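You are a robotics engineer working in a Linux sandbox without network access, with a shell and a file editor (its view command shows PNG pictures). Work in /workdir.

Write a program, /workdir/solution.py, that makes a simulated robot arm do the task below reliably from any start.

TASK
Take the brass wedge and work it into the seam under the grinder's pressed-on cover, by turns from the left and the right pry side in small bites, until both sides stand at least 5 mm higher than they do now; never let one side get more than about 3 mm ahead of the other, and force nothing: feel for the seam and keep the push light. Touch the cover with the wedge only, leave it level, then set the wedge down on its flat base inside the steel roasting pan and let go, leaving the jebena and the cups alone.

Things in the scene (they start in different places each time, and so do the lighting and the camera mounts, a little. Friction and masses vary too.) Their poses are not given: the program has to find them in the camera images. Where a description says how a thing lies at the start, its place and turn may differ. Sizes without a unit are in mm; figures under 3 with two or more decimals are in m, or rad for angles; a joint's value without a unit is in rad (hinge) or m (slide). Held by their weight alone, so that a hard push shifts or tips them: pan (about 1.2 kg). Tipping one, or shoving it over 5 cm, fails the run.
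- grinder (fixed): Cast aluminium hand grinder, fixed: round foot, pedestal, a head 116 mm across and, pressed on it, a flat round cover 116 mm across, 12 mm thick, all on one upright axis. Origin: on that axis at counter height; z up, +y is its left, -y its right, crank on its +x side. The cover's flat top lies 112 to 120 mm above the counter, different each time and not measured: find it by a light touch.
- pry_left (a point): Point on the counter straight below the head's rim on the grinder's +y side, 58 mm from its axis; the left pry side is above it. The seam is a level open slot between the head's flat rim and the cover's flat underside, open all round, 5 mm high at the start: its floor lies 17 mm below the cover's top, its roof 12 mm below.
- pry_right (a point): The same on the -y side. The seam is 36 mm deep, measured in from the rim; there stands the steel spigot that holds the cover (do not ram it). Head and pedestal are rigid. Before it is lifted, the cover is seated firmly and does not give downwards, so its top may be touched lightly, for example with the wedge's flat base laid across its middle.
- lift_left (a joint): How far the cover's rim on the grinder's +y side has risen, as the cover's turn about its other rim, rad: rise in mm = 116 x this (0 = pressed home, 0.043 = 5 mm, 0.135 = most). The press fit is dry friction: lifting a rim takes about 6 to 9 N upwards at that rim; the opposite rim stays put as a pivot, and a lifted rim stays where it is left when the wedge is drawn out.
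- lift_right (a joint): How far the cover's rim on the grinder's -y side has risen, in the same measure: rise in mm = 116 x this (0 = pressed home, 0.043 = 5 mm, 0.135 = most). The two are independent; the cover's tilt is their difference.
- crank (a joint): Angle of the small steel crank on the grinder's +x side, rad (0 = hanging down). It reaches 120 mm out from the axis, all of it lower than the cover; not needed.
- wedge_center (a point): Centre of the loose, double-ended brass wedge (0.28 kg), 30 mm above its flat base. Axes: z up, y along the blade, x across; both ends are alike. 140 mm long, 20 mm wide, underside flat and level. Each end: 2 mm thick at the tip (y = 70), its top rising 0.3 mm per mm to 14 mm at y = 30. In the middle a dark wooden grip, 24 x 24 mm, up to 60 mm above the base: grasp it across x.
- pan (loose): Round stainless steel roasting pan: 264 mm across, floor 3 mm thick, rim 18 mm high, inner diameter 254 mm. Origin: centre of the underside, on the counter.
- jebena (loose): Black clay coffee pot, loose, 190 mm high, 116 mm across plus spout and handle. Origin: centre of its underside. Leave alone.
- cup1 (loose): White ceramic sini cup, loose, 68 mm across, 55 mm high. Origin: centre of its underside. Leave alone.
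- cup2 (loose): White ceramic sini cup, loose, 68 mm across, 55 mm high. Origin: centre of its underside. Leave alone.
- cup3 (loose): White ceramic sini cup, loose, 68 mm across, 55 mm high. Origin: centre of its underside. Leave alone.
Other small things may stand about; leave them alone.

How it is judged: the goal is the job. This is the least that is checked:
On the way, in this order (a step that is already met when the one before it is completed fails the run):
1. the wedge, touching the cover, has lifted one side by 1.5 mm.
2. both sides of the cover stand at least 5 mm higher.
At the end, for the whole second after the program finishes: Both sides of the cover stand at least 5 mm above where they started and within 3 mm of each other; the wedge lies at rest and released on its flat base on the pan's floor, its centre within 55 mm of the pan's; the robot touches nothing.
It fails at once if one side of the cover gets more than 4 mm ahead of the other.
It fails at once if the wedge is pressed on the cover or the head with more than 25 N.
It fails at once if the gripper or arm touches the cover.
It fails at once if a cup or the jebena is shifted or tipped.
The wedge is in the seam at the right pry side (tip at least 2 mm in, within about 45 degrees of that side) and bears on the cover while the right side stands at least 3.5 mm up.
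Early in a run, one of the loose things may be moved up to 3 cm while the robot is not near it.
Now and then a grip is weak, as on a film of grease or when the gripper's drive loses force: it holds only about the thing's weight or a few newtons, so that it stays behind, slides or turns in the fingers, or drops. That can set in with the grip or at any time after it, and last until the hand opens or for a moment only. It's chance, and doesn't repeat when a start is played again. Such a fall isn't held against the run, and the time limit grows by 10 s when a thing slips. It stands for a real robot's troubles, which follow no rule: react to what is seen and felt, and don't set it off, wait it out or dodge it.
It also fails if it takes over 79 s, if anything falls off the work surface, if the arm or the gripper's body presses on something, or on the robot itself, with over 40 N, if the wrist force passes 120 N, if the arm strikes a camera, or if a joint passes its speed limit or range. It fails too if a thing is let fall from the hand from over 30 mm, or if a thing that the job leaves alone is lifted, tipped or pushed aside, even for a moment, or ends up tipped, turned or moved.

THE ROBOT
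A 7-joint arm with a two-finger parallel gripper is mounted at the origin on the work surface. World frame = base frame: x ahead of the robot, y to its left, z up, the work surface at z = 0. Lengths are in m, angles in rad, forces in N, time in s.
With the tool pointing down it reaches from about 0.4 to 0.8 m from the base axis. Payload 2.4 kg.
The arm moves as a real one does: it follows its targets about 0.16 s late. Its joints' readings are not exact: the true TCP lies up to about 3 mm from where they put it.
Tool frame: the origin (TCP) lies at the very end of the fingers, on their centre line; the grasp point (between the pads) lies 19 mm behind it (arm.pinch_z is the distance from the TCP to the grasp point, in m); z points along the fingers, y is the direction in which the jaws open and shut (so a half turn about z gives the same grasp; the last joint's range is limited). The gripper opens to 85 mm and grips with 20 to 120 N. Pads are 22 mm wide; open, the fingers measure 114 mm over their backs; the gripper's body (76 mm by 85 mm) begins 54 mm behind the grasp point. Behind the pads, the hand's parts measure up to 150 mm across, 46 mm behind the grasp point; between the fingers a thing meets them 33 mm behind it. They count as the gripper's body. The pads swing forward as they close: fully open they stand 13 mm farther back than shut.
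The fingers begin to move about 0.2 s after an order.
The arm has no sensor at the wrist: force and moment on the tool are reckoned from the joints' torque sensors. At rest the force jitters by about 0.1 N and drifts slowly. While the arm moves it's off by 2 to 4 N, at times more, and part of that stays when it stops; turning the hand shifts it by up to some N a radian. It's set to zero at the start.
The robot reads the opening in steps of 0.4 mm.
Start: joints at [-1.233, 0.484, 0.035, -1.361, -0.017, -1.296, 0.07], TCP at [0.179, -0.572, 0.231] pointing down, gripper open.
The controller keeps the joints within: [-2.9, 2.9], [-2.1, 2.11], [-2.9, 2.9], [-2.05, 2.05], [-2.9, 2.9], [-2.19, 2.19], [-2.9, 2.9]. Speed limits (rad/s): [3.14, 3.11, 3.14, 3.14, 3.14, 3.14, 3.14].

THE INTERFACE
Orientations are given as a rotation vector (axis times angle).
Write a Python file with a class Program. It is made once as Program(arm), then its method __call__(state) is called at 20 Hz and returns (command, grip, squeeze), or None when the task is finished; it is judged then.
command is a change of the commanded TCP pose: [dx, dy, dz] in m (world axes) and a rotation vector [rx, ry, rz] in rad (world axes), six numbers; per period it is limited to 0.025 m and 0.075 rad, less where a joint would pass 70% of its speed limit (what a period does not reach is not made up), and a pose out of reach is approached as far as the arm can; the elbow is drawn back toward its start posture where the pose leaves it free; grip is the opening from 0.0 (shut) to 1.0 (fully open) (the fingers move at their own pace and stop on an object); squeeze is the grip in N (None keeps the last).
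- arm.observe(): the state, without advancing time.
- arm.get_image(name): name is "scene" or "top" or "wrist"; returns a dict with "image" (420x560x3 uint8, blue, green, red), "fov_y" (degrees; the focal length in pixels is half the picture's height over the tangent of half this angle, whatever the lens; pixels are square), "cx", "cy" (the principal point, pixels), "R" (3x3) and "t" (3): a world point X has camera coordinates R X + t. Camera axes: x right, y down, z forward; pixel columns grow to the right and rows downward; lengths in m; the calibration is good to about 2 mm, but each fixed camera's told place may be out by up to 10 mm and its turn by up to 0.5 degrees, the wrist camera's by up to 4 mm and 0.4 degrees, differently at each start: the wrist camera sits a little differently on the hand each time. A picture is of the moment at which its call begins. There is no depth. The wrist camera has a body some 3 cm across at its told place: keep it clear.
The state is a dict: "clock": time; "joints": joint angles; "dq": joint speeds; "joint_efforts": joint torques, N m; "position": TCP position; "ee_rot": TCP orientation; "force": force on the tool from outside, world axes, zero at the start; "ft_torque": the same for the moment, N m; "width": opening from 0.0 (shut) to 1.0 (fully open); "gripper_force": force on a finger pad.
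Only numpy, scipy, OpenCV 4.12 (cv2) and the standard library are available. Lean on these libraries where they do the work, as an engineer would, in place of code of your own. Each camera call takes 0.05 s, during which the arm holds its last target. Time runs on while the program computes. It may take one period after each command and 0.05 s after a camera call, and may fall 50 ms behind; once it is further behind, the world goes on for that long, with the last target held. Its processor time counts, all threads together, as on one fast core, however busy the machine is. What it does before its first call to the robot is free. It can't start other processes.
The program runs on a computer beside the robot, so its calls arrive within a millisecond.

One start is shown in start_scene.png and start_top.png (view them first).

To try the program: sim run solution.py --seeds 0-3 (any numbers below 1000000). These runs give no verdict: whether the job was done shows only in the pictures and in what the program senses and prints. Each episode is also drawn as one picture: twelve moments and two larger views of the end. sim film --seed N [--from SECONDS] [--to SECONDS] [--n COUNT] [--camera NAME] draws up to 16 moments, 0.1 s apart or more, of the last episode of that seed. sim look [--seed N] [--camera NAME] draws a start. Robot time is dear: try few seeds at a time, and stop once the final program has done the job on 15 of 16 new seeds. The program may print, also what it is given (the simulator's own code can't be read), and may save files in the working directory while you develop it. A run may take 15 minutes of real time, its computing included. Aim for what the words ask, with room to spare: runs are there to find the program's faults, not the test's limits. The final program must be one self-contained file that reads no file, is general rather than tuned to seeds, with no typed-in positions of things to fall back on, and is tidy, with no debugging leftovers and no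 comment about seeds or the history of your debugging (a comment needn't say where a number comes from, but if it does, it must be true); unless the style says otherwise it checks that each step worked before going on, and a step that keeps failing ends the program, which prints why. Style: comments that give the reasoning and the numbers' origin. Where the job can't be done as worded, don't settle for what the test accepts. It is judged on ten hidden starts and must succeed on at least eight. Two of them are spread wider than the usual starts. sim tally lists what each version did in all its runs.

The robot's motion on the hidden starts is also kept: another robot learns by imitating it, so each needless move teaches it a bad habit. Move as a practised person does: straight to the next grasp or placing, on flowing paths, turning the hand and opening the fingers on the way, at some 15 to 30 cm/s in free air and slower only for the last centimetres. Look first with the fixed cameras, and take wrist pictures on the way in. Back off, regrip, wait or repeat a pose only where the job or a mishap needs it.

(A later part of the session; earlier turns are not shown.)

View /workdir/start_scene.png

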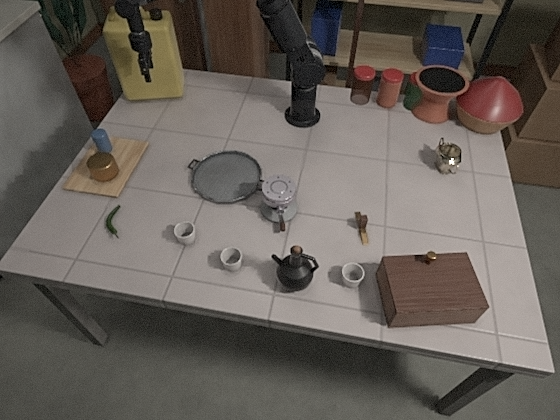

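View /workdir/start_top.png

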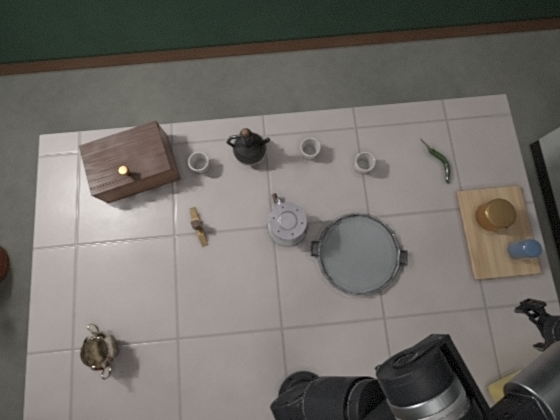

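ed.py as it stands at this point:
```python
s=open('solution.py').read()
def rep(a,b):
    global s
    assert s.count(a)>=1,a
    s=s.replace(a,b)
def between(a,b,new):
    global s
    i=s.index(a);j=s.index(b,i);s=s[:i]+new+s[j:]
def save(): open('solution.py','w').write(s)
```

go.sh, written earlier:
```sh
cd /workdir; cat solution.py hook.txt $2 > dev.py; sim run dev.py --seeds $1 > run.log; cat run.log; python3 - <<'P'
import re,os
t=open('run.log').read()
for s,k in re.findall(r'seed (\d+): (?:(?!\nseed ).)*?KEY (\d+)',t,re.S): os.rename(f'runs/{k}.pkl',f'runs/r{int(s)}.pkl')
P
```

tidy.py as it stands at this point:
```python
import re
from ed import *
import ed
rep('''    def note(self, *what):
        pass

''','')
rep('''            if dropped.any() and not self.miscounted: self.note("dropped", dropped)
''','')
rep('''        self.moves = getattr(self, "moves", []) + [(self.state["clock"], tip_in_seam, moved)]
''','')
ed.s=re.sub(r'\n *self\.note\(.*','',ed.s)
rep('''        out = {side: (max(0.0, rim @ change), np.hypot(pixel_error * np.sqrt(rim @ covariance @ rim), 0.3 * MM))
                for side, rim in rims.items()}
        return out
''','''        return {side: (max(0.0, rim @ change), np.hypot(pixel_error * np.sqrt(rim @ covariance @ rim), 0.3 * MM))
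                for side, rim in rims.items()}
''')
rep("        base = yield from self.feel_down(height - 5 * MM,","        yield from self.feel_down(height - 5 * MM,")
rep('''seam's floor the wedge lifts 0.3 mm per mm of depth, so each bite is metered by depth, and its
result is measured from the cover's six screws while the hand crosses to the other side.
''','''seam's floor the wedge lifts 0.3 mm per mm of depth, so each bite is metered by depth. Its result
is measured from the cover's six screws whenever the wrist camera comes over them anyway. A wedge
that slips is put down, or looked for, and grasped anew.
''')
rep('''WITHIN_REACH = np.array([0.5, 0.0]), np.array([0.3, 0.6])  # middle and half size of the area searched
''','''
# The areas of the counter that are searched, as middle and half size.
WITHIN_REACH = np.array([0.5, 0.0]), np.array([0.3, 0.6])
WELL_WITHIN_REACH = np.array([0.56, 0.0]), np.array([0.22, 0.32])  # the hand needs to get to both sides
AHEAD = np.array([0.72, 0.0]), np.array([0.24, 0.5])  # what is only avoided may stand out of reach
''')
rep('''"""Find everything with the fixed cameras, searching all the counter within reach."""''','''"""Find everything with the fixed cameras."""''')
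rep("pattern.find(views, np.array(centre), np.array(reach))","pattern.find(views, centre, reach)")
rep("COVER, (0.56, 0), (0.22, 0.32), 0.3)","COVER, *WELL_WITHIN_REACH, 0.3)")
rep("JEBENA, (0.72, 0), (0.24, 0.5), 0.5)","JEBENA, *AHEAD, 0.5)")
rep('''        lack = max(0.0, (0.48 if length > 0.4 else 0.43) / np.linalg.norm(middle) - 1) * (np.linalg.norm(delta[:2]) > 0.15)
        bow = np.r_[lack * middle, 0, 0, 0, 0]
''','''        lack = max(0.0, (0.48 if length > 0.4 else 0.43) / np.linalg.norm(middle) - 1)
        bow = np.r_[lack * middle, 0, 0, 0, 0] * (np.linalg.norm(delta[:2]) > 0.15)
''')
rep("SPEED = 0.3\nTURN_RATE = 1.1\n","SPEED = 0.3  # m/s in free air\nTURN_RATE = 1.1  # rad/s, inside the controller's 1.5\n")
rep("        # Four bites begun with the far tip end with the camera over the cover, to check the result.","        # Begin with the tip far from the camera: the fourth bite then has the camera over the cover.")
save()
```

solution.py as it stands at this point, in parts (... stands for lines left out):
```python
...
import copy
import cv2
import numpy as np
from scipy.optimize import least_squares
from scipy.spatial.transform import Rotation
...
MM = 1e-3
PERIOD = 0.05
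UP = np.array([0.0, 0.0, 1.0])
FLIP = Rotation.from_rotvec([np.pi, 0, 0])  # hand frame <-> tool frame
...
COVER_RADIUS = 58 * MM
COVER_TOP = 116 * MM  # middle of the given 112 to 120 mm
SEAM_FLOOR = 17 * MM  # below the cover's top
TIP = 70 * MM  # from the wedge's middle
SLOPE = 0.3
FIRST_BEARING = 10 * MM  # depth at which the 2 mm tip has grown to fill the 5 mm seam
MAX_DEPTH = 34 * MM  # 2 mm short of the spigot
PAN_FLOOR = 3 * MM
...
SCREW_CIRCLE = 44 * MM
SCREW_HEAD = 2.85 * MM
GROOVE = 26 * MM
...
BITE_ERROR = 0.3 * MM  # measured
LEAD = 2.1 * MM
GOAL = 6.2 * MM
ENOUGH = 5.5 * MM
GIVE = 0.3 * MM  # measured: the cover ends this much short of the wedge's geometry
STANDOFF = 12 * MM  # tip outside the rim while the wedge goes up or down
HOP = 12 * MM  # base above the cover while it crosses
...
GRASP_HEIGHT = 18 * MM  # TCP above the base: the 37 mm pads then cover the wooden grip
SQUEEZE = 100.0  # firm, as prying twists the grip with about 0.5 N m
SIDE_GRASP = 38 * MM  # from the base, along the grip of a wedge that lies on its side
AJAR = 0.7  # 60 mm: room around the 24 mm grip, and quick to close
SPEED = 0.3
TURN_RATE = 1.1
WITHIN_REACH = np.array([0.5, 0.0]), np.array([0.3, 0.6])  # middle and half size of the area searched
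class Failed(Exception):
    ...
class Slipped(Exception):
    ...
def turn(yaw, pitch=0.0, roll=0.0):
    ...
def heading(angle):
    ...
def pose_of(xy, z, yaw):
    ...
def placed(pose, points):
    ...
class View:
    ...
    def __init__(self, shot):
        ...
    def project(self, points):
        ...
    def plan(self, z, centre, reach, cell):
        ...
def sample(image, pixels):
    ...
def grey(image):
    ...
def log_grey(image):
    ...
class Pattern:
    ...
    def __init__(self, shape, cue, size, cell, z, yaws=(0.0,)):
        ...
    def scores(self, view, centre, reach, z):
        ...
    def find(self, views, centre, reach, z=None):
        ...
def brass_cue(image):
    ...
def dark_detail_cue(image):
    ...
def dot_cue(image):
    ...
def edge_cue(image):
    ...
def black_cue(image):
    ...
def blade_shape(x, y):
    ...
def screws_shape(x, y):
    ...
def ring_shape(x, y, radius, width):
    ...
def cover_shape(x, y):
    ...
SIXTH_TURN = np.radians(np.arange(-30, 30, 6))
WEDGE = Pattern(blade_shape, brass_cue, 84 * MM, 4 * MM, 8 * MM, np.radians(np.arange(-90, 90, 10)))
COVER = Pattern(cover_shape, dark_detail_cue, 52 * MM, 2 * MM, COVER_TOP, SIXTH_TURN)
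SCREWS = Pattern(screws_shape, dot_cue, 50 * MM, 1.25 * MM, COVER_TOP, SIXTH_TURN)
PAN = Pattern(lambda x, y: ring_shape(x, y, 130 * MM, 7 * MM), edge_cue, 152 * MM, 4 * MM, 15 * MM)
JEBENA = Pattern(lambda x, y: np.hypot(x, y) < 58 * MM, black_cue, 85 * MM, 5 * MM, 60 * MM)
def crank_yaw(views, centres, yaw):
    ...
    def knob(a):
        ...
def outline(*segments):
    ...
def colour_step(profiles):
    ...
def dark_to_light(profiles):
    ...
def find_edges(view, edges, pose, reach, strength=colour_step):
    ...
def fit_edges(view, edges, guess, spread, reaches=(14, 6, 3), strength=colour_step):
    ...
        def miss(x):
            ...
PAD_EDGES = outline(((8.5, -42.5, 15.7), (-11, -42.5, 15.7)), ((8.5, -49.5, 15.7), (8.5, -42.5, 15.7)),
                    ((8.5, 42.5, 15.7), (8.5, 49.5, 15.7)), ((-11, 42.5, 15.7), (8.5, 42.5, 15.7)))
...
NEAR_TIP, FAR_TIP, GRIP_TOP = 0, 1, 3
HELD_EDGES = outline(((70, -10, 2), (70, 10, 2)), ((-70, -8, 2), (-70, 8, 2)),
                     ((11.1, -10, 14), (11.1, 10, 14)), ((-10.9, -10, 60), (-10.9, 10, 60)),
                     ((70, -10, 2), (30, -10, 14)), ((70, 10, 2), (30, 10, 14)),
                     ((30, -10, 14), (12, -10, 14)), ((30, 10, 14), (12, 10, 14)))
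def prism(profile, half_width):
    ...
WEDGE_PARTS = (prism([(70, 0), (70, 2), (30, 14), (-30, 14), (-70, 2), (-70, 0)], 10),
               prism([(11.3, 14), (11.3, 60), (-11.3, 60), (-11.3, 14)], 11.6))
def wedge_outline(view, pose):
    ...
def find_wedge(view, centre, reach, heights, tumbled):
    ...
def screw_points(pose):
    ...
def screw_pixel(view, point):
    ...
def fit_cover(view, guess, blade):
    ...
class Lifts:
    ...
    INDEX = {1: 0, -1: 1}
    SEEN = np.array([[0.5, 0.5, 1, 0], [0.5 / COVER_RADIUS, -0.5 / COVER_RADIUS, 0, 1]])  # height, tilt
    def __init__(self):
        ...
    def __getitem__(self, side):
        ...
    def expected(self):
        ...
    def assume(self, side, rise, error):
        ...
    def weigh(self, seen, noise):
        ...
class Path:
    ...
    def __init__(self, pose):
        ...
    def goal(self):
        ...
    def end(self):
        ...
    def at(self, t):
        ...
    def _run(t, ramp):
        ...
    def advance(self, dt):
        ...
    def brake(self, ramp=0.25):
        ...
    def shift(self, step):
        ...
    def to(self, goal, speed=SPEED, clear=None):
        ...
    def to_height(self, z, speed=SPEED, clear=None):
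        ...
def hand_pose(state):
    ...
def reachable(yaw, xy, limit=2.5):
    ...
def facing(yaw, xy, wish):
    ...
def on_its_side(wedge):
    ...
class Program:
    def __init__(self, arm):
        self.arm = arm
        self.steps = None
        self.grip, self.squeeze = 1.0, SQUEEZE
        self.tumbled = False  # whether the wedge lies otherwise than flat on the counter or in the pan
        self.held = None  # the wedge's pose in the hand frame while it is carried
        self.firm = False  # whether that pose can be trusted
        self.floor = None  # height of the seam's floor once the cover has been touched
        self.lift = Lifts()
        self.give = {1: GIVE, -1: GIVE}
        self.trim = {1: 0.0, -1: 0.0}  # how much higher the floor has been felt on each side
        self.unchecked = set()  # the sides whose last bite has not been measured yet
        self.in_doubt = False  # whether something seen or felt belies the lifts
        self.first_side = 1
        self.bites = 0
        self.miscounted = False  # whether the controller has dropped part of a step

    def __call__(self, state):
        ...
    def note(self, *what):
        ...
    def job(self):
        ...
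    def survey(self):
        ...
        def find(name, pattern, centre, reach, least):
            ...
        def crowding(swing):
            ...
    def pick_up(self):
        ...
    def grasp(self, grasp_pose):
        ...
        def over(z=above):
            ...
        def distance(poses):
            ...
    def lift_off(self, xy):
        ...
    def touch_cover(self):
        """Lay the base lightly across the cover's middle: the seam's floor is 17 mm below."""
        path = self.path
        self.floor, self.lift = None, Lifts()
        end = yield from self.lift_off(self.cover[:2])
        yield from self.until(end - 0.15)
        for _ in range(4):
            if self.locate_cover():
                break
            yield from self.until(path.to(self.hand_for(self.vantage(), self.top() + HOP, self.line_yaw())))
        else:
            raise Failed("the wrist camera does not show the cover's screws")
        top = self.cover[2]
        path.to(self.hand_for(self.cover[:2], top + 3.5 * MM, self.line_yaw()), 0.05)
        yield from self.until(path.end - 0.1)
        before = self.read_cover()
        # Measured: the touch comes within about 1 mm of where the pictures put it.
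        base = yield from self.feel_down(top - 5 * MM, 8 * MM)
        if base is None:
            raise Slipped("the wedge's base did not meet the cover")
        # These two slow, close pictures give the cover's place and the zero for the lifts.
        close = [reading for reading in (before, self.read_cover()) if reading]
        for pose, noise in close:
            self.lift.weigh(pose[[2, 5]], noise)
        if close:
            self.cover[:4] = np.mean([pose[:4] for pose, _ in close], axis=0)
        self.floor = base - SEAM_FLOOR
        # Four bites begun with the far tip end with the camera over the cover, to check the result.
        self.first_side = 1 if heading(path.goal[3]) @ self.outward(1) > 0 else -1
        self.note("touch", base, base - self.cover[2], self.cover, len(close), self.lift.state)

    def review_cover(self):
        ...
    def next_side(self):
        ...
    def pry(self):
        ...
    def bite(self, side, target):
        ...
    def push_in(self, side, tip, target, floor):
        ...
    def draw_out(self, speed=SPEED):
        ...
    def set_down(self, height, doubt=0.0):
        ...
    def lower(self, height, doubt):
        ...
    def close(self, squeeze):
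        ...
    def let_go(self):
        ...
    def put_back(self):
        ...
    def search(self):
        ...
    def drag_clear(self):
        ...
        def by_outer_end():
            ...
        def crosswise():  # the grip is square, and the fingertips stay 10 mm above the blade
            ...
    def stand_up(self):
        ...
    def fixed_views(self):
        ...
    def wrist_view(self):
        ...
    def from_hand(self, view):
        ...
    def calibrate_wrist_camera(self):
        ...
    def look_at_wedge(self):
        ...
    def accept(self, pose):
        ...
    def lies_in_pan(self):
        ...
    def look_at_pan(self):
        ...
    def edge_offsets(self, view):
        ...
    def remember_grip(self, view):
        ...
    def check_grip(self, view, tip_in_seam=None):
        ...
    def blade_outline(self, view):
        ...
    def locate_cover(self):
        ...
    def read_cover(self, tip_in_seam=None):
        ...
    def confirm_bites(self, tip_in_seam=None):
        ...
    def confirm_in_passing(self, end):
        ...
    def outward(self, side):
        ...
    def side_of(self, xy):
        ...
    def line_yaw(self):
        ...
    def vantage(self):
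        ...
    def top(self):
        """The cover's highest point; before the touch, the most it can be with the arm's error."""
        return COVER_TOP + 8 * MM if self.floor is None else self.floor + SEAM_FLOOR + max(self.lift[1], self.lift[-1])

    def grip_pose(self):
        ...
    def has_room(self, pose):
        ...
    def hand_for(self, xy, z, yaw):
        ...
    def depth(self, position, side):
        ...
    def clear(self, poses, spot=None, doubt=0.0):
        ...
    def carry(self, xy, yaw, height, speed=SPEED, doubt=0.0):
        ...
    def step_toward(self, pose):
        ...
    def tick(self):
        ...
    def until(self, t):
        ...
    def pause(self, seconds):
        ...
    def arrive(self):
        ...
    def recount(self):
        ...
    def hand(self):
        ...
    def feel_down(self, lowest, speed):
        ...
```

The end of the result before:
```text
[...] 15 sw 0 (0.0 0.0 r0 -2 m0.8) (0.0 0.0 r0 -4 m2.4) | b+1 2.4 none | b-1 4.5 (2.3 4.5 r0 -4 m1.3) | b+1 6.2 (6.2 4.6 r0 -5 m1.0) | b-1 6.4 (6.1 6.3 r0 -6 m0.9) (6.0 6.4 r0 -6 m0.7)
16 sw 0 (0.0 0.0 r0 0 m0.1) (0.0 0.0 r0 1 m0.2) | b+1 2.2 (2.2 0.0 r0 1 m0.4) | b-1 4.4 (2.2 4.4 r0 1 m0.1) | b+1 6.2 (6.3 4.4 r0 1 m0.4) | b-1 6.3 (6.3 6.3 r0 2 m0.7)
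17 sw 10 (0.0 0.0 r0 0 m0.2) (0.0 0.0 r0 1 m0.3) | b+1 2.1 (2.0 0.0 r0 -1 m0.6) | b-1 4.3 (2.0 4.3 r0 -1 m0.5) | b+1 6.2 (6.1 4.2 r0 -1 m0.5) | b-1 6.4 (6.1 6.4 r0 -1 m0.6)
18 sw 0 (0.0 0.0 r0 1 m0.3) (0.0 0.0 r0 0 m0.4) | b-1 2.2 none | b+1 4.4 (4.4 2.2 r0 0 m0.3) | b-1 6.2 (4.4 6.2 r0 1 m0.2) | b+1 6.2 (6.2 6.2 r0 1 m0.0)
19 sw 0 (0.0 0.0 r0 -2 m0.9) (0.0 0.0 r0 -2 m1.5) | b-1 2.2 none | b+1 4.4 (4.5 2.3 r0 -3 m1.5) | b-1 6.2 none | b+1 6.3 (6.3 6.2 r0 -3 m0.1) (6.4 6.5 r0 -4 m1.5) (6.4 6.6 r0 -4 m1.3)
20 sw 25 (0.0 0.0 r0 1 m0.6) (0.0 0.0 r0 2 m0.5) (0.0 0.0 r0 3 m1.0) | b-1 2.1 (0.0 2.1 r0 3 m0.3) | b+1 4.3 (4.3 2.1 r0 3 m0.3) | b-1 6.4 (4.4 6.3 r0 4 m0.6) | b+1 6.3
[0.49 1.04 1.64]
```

```bash
cd /workdir && sed -i 's/> 3.5 \*\* 2:/> 3 ** 2:/' solution.py && bash go.sh 103 | grep -v " pan 0\| wedge \["; bash go.sh 8-9 f1.txt | grep -v " pan 0\| wedge \["
```

```text
seed 103: ran (34.66 s, 0.06 s of it while the program computed)
  peaks (forces smoothed over 0.04 s; joint_speed as a share of its limit): {'wrist_N': 15.2, 'joint_speed': 0.21}
  printed:
    5.15 held [  0.33   0.13 -18.95   0.21   4.26   0.  ] 1.0 [438.88 199.52  18.42] 98.46
    8.15 touch 113.25 -1.16 [622.32  16.56 114.4  217.7    0.     0.  ] 2 [  0.     0.   114.4   -1.18]
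    11.80 bite -1 2.1 17.57 [-0.18 -3.98 -5.55] -0.14 False
    13.35 lifts {-1: 2.12} [  0.     1.98 114.34  -1.19] 0.84 0.2
    16.75 bite 1 4.08 24.25 [ 0.47  4.29 -2.02] 0.0 False
    16.80 lifts {1: 4.13} [  4.13   1.94 114.34  -0.72] 0.76 0.46
    22.35 bite -1 6.2 31.74 [-1.02 -6.18 -4.14] -0.6 False
    24.05 lifts {-1: 6.23} [  4.19   6.16 114.34   0.13] 0.82 0.17
    27.75 bite 1 6.2 31.17 [-0.18  5.39 -4.48] -0.03 False
    27.80 lifts {1: 6.21} [  6.18   6.12 114.33   0.27] 0.57 0.45
    31.85 down 2.1
    Done: the cover is up by 6.2 mm on the left and 6.1 mm on the right.
    KEY 092402
seed 103 drawn, picture: /workdir/pics/film_80_103.png
1 run
seed 8: ran (52.81 s, 0.31 s of it while the program computed)
  peaks (forces smoothed over 0.04 s; joint_speed as a share of its limit): {'wrist_N': 18.66, 'joint_speed': 0.45}
  printed:
    5.35 held [  0.25   0.11 -18.95  -1.36   5.52   0.  ] 0.96 [595.7  230.84  18.41] 97.83
    8.70 touch 115.33 -0.6 [496.92  -6.03 115.92 174.09   0.     0.  ] 2 [  0.     0.   115.93   0.33]
    12.60 bite 1 2.1 17.65 [-1.09  4.98 -4.05] -0.24 False
    14.15 lifts {1: 2.15} [  2.13   0.   115.92   0.55] 0.32 1.26
    FAULT at 16.85 [ 0.52 -0.12  0.12]
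    At 17.2 s: the wedge has moved in the fingers.
    At 17.4 s: the wedge has left the fingers.
    22.20 held [  4.79  -0.2  -11.78   4.5  -39.61   0.  ] 0.95 [ 515.66 -165.64   28.49] 97.35
    At 22.2 s: the wedge does not sit squarely in the fingers.
    25.70 down 9.78
    27.30 held [  0.36   0.1  -18.55  -1.46  -3.88   0.  ] 1.0 [ 490.76 -259.05   21.3 ] 98.97
    29.05 review [  1.97   3.36 115.92   0.36] 1.13
    33.65 bite 1 5.46 28.83 [-2.29  5.28  0.64] 0.02 False
    35.30 lifts {1: 5.48} [  5.5    3.36 115.93   0.46] 218.56 1.43
    39.05 bite -1 6.2 31.22 [ 0.48 -5.42 -4.76] -0.75 False
    39.10 lifts {1: 5.5, -1: 6.22} [  5.45   6.02 115.89   1.26] 0.99 0.19
    44.80 bite 1 6.2 31.48 [-0.02  5.9   0.84] 0.09 False
    46.55 lifts {1: 6.25} [  6.26   6.04 115.89   1.15] 0.4 1.33
    47.65 review [  6.23   6.04 115.89   1.15] 9.45
    49.95 down 2.76
    Done: the cover is up by 6.2 mm on the left and 6.0 mm on the right.
    KEY 871251
seed 9: ran (46.37 s, 0.27 s of it while the program computed)
  peaks (forces smoothed over 0.04 s; joint_speed as a share of its limit): {'wrist_N': 11.81, 'joint_speed': 0.37}
  printed:
    3.70 held [ -0.38  -0.15 -18.95   0.52  -4.19   0.  ] 1.0 [ 534.09 -381.19   17.97] 98.16
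    6.75 touch 117.92 -1.02 [604.26 -63.83 118.94 170.77   0.     0.  ] 2 [  0.     0.   118.95  -2.01]
    10.45 bite -1 2.1 17.56 [ 0.86 -4.96 -4.69] -0.03 False
    FAULT at 11.55 [ 0.62 -0.15  0.15]
    At 12.0 s: the wedge has moved in the fingers.
    At 12.3 s: the wedge has left the fingers.
    16.27 held [ -1.61   0.17 -19.68  -3.58 -15.96   0.  ] 1.0 [605.74 -70.14 138.11] 35.95
    At 16.3 s: the wedge does not sit squarely in the fingers.
    21.68 down 1.39
    23.23 held [ -0.06  -0.14 -19.23   6.12  -0.1    0.  ] 1.0 [ 533.76 -379.37   18.26] 97.78
    25.52 review [ -0.23   1.63 118.95  -1.99] 180.26
    29.48 bite 1 3.73 23.04 [ 0.19  5.6  -1.18] 0.0 False
    30.77 lifts {1: 3.76} [  3.82   1.66 118.97  -1.58] 0.54 1.58
    34.92 bite -1 5.92 30.37 [ 1.54 -5.25 -3.93] -0.82 False
    36.62 lifts {1: 3.82, -1: 5.96} [  3.88   5.99 118.99  -1.4 ] 0.5 1.16
    40.52 bite 1 6.2 30.89 [-1.62  4.83  0.12] 0.0 False
    40.58 lifts {1: 6.24} [  6.37   6.13 119.04  -1.7 ] 1.04 0.6
    43.52 down 2.03
    Done: the cover is up by 6.4 mm on the left and 6.1 mm on the right.
    KEY 973710
seed 8 drawn, picture: /workdir/pics/film_82_8.png
seed 9 drawn, picture: /workdir/pics/film_82_9.png
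2 run
```

```bash
cd /workdir && cp solution.py sol_notes.py && python3 - <<'P'
t=open('tidy.py').read()
i=t.index("rep('''        out = {side");j=t.index('rep("        base = yield from self.feel_down')
t=t[:i]+'''rep("        self.m = np.sqrt(surprise @ weight @ surprise)\\n","")
rep("""        ok = self.lift.weigh(pose[[2, 5]], noise)
        if not ok:
""","""        if not self.lift.weigh(pose[[2, 5]], noise):
""")
rep("unless they belie the estimate; say whether it was.","unless 3 sigma off the estimate; say whether they were.")
'''+t[j:]
open('tidy.py','w').write(t)
P
python3 tidy.py; awk 'length>118{print FILENAME":"FNR": "length}' solution.py; grep -n "self.note\|seed\|debug\|self\.m\b" solution.py; sed -n '/^class Lifts/,/^# ----/p;/def blade_outline/,/# ---.*geometry/p' solution.py; sim run solution.py --seeds 104-107
```

```text
solution.py:1101: 119
class Lifts:
    """How far the cover's rims have risen, by side: +1 is the grinder's left.

    A Kalman filter. Besides the two rises it holds the height and the sideways tilt that the
    unlifted cover has in the wrist pictures, since the camera's and the arm's errors are in those.
    """
    INDEX = {1: 0, -1: 1}
    SEEN = np.array([[0.5, 0.5, 1, 0], [0.5 / COVER_RADIUS, -0.5 / COVER_RADIUS, 0, 1]])  # height, tilt

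    def __init__(self):
        self.state = np.array([0, 0, COVER_TOP, 0])
        self.covariance = np.diag([0, 0, 10 * MM, 0.005]) ** 2  # the camera is turned by up to 0.007 rad

    def __getitem__(self, side):
        return max(0.0, self.state[self.INDEX[side]])

    def expected(self):
        return self.SEEN @ self.state

    def assume(self, side, rise, error):
        k = self.INDEX[side]
        self.state[k] = rise
        self.covariance[k, :] = self.covariance[:, k] = 0
        self.covariance[k, k] = error ** 2

    def weigh(self, seen, noise):
        """Take in a picture's height and tilt, unless 3 sigma off the estimate; say whether they were."""
        surprise = seen - self.expected()
        weight = np.linalg.inv(self.SEEN @ self.covariance @ self.SEEN.T + noise)
        if surprise @ weight @ surprise > 3 ** 2:
            return False
        gain = self.covariance @ self.SEEN.T @ weight
        self.state = self.state + gain @ surprise
        self.covariance = self.covariance - gain @ self.SEEN @ self.covariance
        return True


# ---------------------------------------------------------------- moving
    def blade_outline(self, view):
        return cv2.convexHull(self.from_hand(view).project(placed(self.held, HELD_EDGES[0])).astype(np.float32))

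    def locate_cover(self):
        """Correct the fixed cameras' pose of the unlifted cover from a wrist picture, if it shows."""
        view, yaw = self.wrist_view(), self.cover[3]
        self.check_grip(view)
        _, places, seen = SCREWS.find([view], self.cover[:2], 30 * MM)
        guess = pose_of(places[0], COVER_TOP, yaw + (seen - yaw + np.pi / 6) % (np.pi / 3) - np.pi / 6)
        fit = fit_cover(view, guess, self.blade_outline(view))
        if fit is None:
            return False
        self.cover = pose_of(fit[0][:2], *fit[0][2:4])
        self.lift.weigh(fit[0][[2, 5]], np.diag([0.7 * MM, 0.02]) ** 2)  # rough, as the hand still moves
        return True

    def read_cover(self, tip_in_seam=None):
        """The cover's pose by its screws and the covariance of its height and tilt, or None."""
        view = self.wrist_view()
        self.check_grip(view, tip_in_seam)
        z, tilt = self.lift.expected()
        fit = fit_cover(view, np.r_[self.cover[:2], z, self.cover[3], 0, tilt], self.blade_outline(view))
        if fit is None:
            return None
        pose, covariance = fit
        # In dim light the motion smears the screws, and the cover seems displaced by half the
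        # smear. Measured: the height and tilt also vary a little with the hand's place.
        pixel_error = 0.15 + 0.4 * max(0.0, np.linalg.norm(pose[:2] - self.cover[:2]) / MM - 0.6)
        return pose, pixel_error ** 2 * covariance[np.ix_([2, 5], [2, 5])] + np.diag([0.12 * MM, 0.002]) ** 2

    def confirm_bites(self, tip_in_seam=None):
        """Weigh a reading of the screws against what the unchecked bites' depths promise."""
        reading = self.read_cover(tip_in_seam)
        if reading is None:
            return
        (pose, noise), promised = reading, {side: self.lift[side] for side in self.unchecked}
        if not self.lift.weigh(pose[[2, 5]], noise):
            self.in_doubt = True
            return
        for side, rise in promised.items():
            self.give[side] += rise - self.lift[side]  # so that the next bite on this side comes out right
            rim = np.array([1, side * COVER_RADIUS])
            if rim @ noise @ rim < (0.8 * MM) ** 2:
                self.unchecked.remove(side)

    def confirm_in_passing(self, end):
        """Follow the path, at most until end, and read the screws if it leads over the cover."""
        while self.unchecked and self.path.now < end:
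            yield from self.tick()
            if -10 * MM < (self.state["position"][:2] - self.vantage()) @ heading(self.line_yaw()) < 14 * MM:
                self.confirm_bites()
                return

    # ------------------------------------------------------------ geometry
seed 104: ran (32.5 s, 0.05 s of it while the program computed)
  peaks (forces smoothed over 0.04 s; joint_speed as a share of its limit): {'wrist_N': 10.34, 'joint_speed': 0.33}
  printed:
    Done: the cover is up by 6.4 mm on the left and 6.3 mm on the right.
seed 105: ran (34.15 s, 0.05 s of it while the program computed)
  peaks (forces smoothed over 0.04 s; joint_speed as a share of its limit): {'wrist_N': 14.97, 'joint_speed': 0.46}
  printed:
    Done: the cover is up by 6.4 mm on the left and 6.3 mm on the right.
seed 106: ran (33.2 s, 0.05 s of it while the program computed)
  peaks (forces smoothed over 0.04 s; joint_speed as a share of its limit): {'wrist_N': 11.09, 'joint_speed': 0.41}
  printed:
    Done: the cover is up by 6.3 mm on the left and 6.2 mm on the right.
seed 107: ran (32.85 s, 0.05 s of it while the program computed)
  peaks (forces smoothed over 0.04 s; joint_speed as a share of its limit): {'wrist_N': 15.12, 'joint_speed': 0.49}
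  printed:
    Done: the cover is up by 6.5 mm on the left and 6.4 mm on the right.
seed 104 drawn, picture: /workdir/pics/film_86_104.png
seed 105 drawn, picture: /workdir/pics/film_86_105.png
seed 106 drawn, picture: /workdir/pics/film_86_106.png
seed 107 drawn, picture: /workdir/pics/film_86_107.png
4 run
```

```bash
cd /workdir && cat > e2.py <<'P'
from ed import *
rep('''    def __init__(self):
        self.state = np.array([0, 0, COVER_TOP, 0])
        self.covariance = np.diag([0, 0, 10 * MM, 0.005]) ** 2''','''    def __init__(self, top):
        self.state = np.array([0, 0, top, 0])
        self.covariance = np.diag([0, 0, 3 * MM, 0.005]) ** 2''')
rep("        self.lift = Lifts()\n","        self.lift = Lifts(COVER_TOP)\n")
rep("        self.floor, self.lift = None, Lifts()\n","        self.floor = None\n")
rep("        top = self.cover[2]\n","        top = self.cover[2]\n        self.lift = Lifts(top)\n")
rep('''        if fit is None:
            return False
        self.cover = pose_of(fit[0][:2], *fit[0][2:4])
        self.lift.weigh(fit[0][[2, 5]], np.diag([0.7 * MM, 0.02]) ** 2)  # rough, as the hand still moves
        return True
''','''        if fit is not None:
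            self.cover = pose_of(fit[0][:2], *fit[0][2:4])
        return fit is not None
''')
rep('''        return COVER_TOP + 8 * MM if self.floor is None else self.floor + SEAM_FLOOR + max(self.lift[1], self.lift[-1])
''','''        if self.floor is None:
            return COVER_TOP + 8 * MM
        return self.floor + SEAM_FLOOR + max(self.lift[1], self.lift[-1])
''')
save()
P
python3 e2.py; cp solution.py final.py; cp sol_notes.py solution.py; python3 e2.py; cp solution.py sol_notes.py; cp final.py solution.py; rm final.py
sim run solution.py --seeds 200-203
python3 - <<'P'
import cv2,glob,numpy as np
fs=[sorted(glob.glob(f'/workdir/pics/film_*_{s}.png'),key=lambda f:int(f.split('_')[1]))[-1] for s in range(200,204)]
im=[cv2.imread(f) for f in fs]
cv2.imwrite('/workdir/p.png',np.vstack([np.hstack([cv2.resize(i[:225,:300],(600,450)),i[675:]]) for i in im]))
P
```

View /workdir/p.png

```text
seed 200: ran (35.55 s)
  peaks (forces smoothed over 0.04 s; joint_speed as a share of its limit): {'wrist_N': 11.97, 'joint_speed': 0.25}
  printed:
    Done: the cover is up by 6.5 mm on the left and 6.3 mm on the right.
seed 201: ran (34.7 s, 0.05 s of it while the program computed)
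  peaks (forces smoothed over 0.04 s; joint_speed as a share of its limit): {'wrist_N': 10.19, 'joint_speed': 0.22}
  printed:
    Done: the cover is up by 6.2 mm on the left and 6.2 mm on the right.
seed 202: ran (40.0 s, 0.05 s of it while the program computed)
  peaks (forces smoothed over 0.04 s; joint_speed as a share of its limit): {'wrist_N': 16.52, 'joint_speed': 0.29}
  printed:
    At 5.8 s: the grip has gone slack.
    Done: the cover is up by 6.2 mm on the left and 6.2 mm on the right.
seed 203: ran (35.27 s, 0.17 s of it while the program computed)
  peaks (forces smoothed over 0.04 s; joint_speed as a share of its limit): {'wrist_N': 10.83, 'joint_speed': 0.2}
  printed:
    Done: the cover is up by 6.5 mm on the left and 6.4 mm on the right.
seed 200 drawn, picture: /workdir/pics/film_90_200.png
seed 201 drawn, picture: /workdir/pics/film_90_201.png
seed 202 drawn, picture: /workdir/pics/film_90_202.png
seed 203 drawn, picture: /workdir/pics/film_90_203.png
4 run
```

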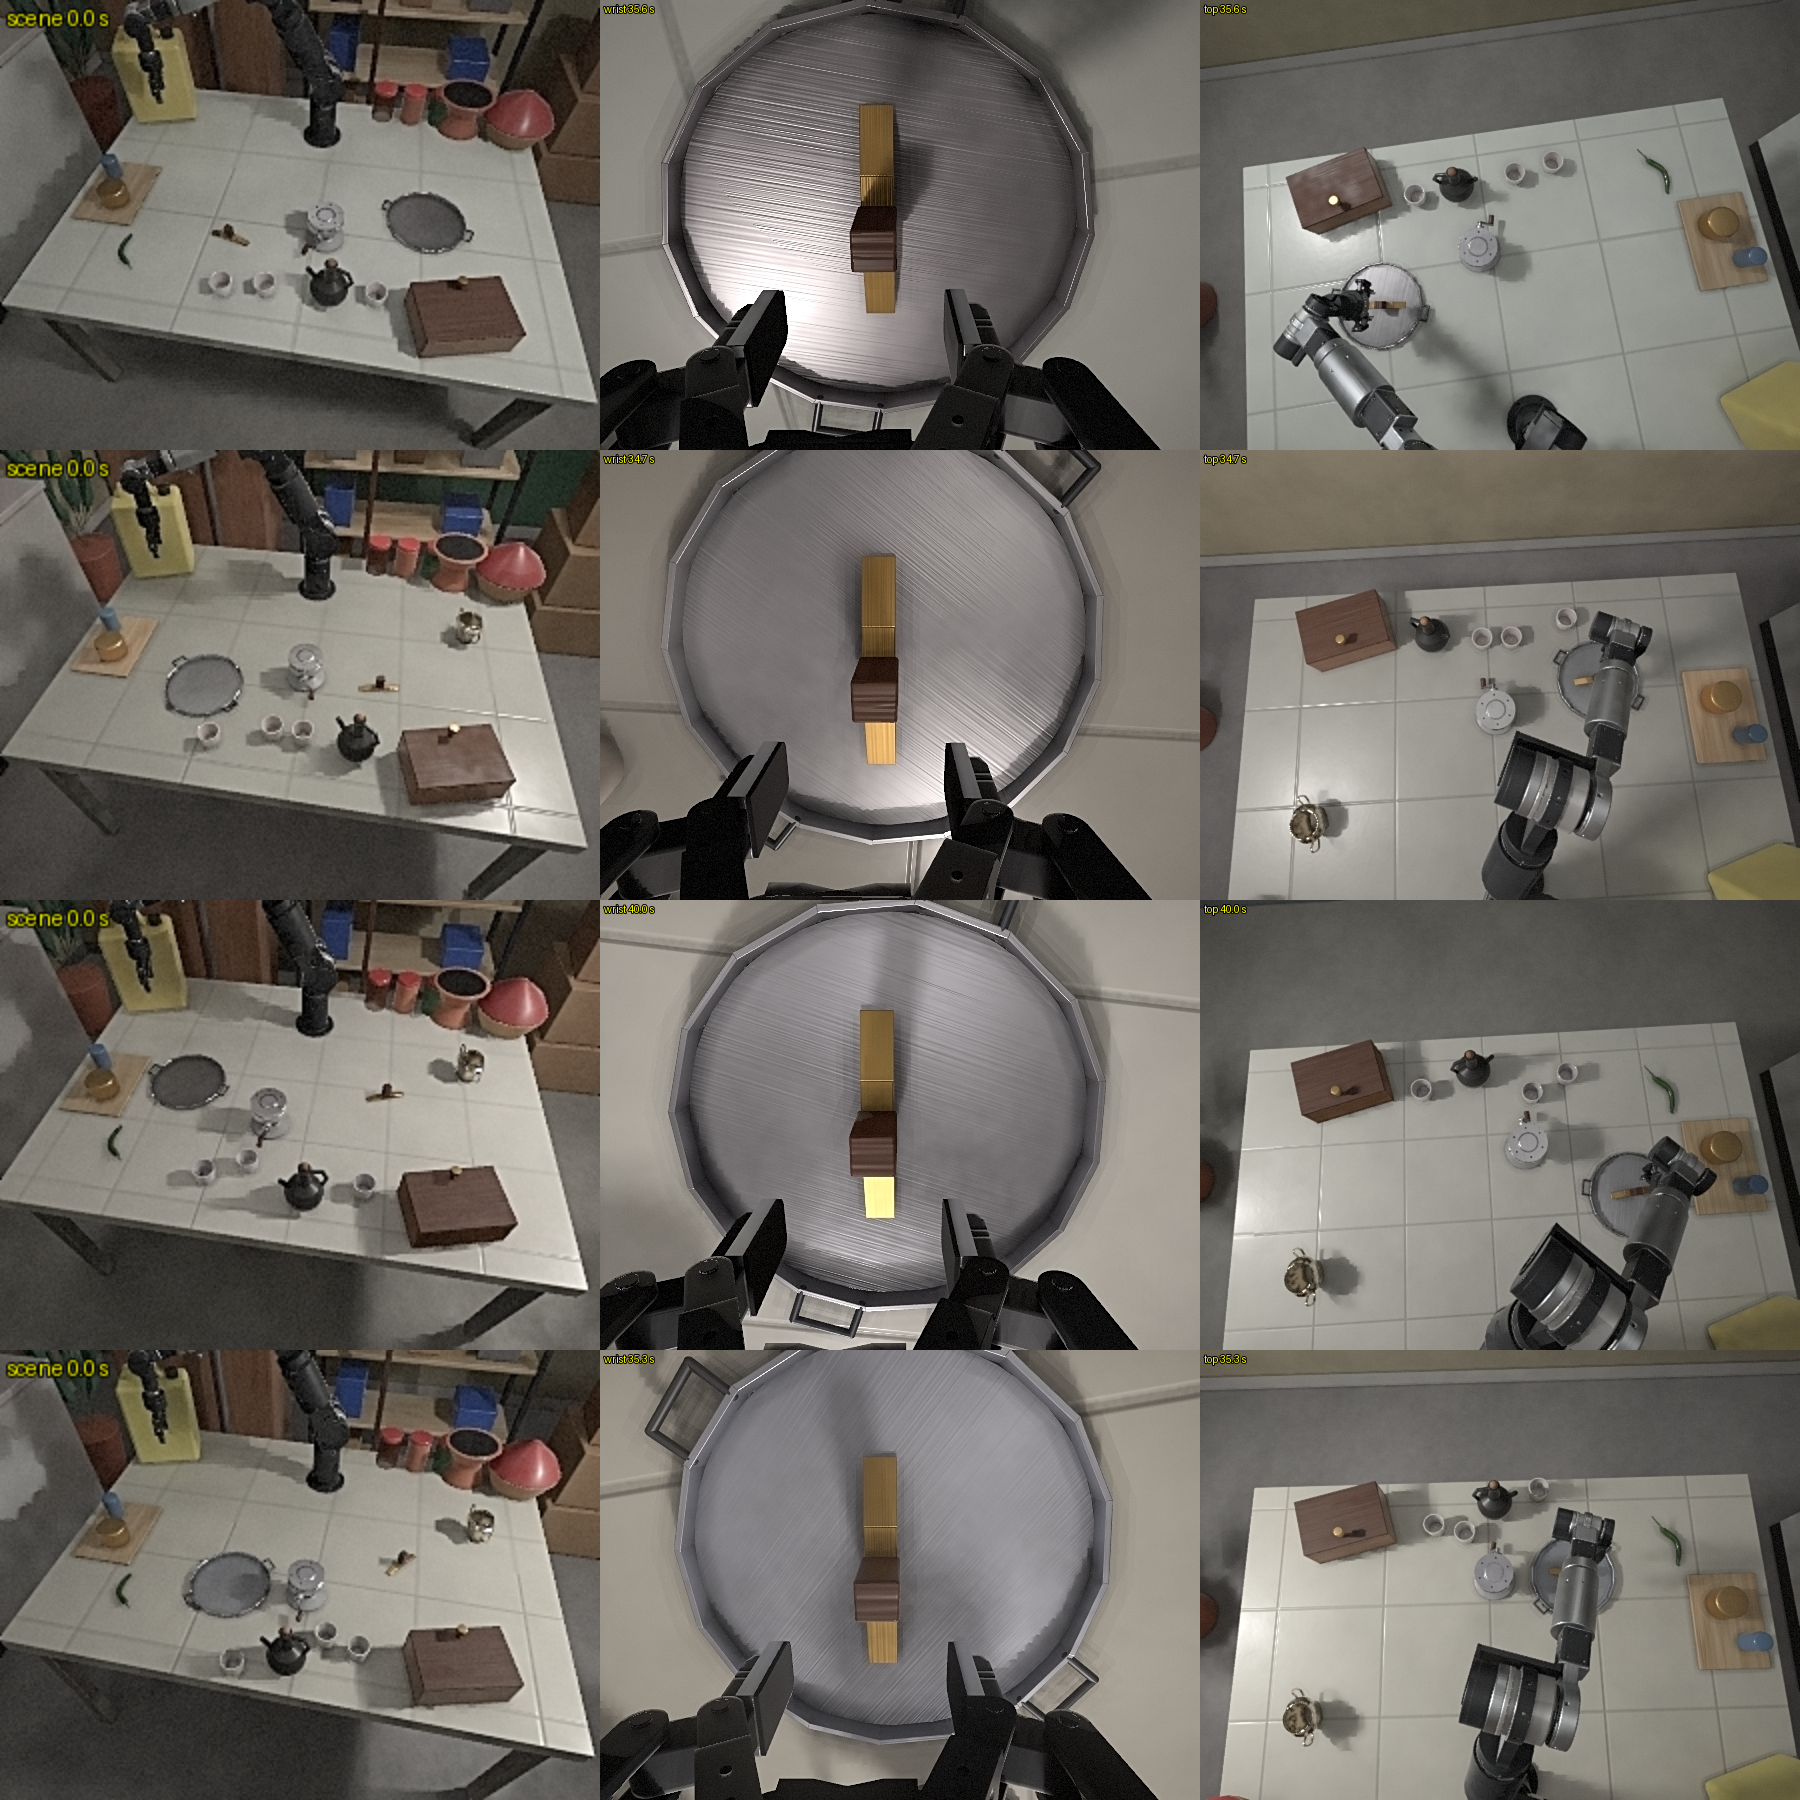

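```bash
cd /workdir && sim run solution.py --seeds 204-209 | grep -v drawn
cat > df.py <<'P'
import cv2,glob,numpy as np,sys
rows=[]
for s in sys.argv[1:]:
    i=cv2.imread(sorted(glob.glob(f'/workdir/pics/film_*_{s}.png'),key=lambda f:int(f.split('_')[1]))[-1])
    a,b=i[:225,:300],i[450:675,900:]
    d=np.clip(cv2.absdiff(cv2.GaussianBlur(a,(0,0),.7),cv2.GaussianBlur(b,(0,0),.7)).astype(int)*4,0,255).astype(np.uint8)
    rows.append(np.hstack([cv2.resize(x,(440,330)) for x in (b,d,i[675:,:600],i[675:,600:])]))
cv2.imwrite('/workdir/p.png',np.vstack(rows))
P
python3 df.py 204 205 206 207 208 209
```

View /workdir/p.png

```text
seed 204: ran (32.72 s, 0.07 s of it while the program computed)
  peaks (forces smoothed over 0.04 s; joint_speed as a share of its limit): {'wrist_N': 11.33, 'joint_speed': 0.49}
  printed:
    Done: the cover is up by 6.2 mm on the left and 6.3 mm on the right.
seed 205: ran (41.4 s, 0.1 s of it while the program computed)
  peaks (forces smoothed over 0.04 s; joint_speed as a share of its limit): {'wrist_N': 21.4, 'joint_speed': 0.32}
  printed:
    At 6.5 s: the grip has gone slack.
    Done: the cover is up by 6.2 mm on the left and 6.4 mm on the right.
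seed 206: ran (36.2 s)
  peaks (forces smoothed over 0.04 s; joint_speed as a share of its limit): {'wrist_N': 12.33, 'joint_speed': 0.29}
  printed:
    Done: the cover is up by 6.3 mm on the left and 6.4 mm on the right.
seed 207: ran (44.71 s, 0.06 s of it while the program computed)
  peaks (forces smoothed over 0.04 s; joint_speed as a share of its limit): {'wrist_N': 16.02, 'joint_speed': 0.49}
  printed:
    At 7.2 s: the grip has gone slack.
    Done: the cover is up by 6.2 mm on the left and 6.3 mm on the right.
seed 208: ran (34.95 s)
  peaks (forces smoothed over 0.04 s; joint_speed as a share of its limit): {'wrist_N': 24.04, 'joint_speed': 0.23}
  printed:
    Done: the cover is up by 6.3 mm on the left and 6.3 mm on the right.
seed 209: ran (35.78 s, 0.07 s of it while the program computed)
  peaks (forces smoothed over 0.04 s; joint_speed as a share of its limit): {'wrist_N': 12.12, 'joint_speed': 0.2}
  printed:
    Done: the cover is up by 6.4 mm on the left and 6.4 mm on the right.
6 run
```

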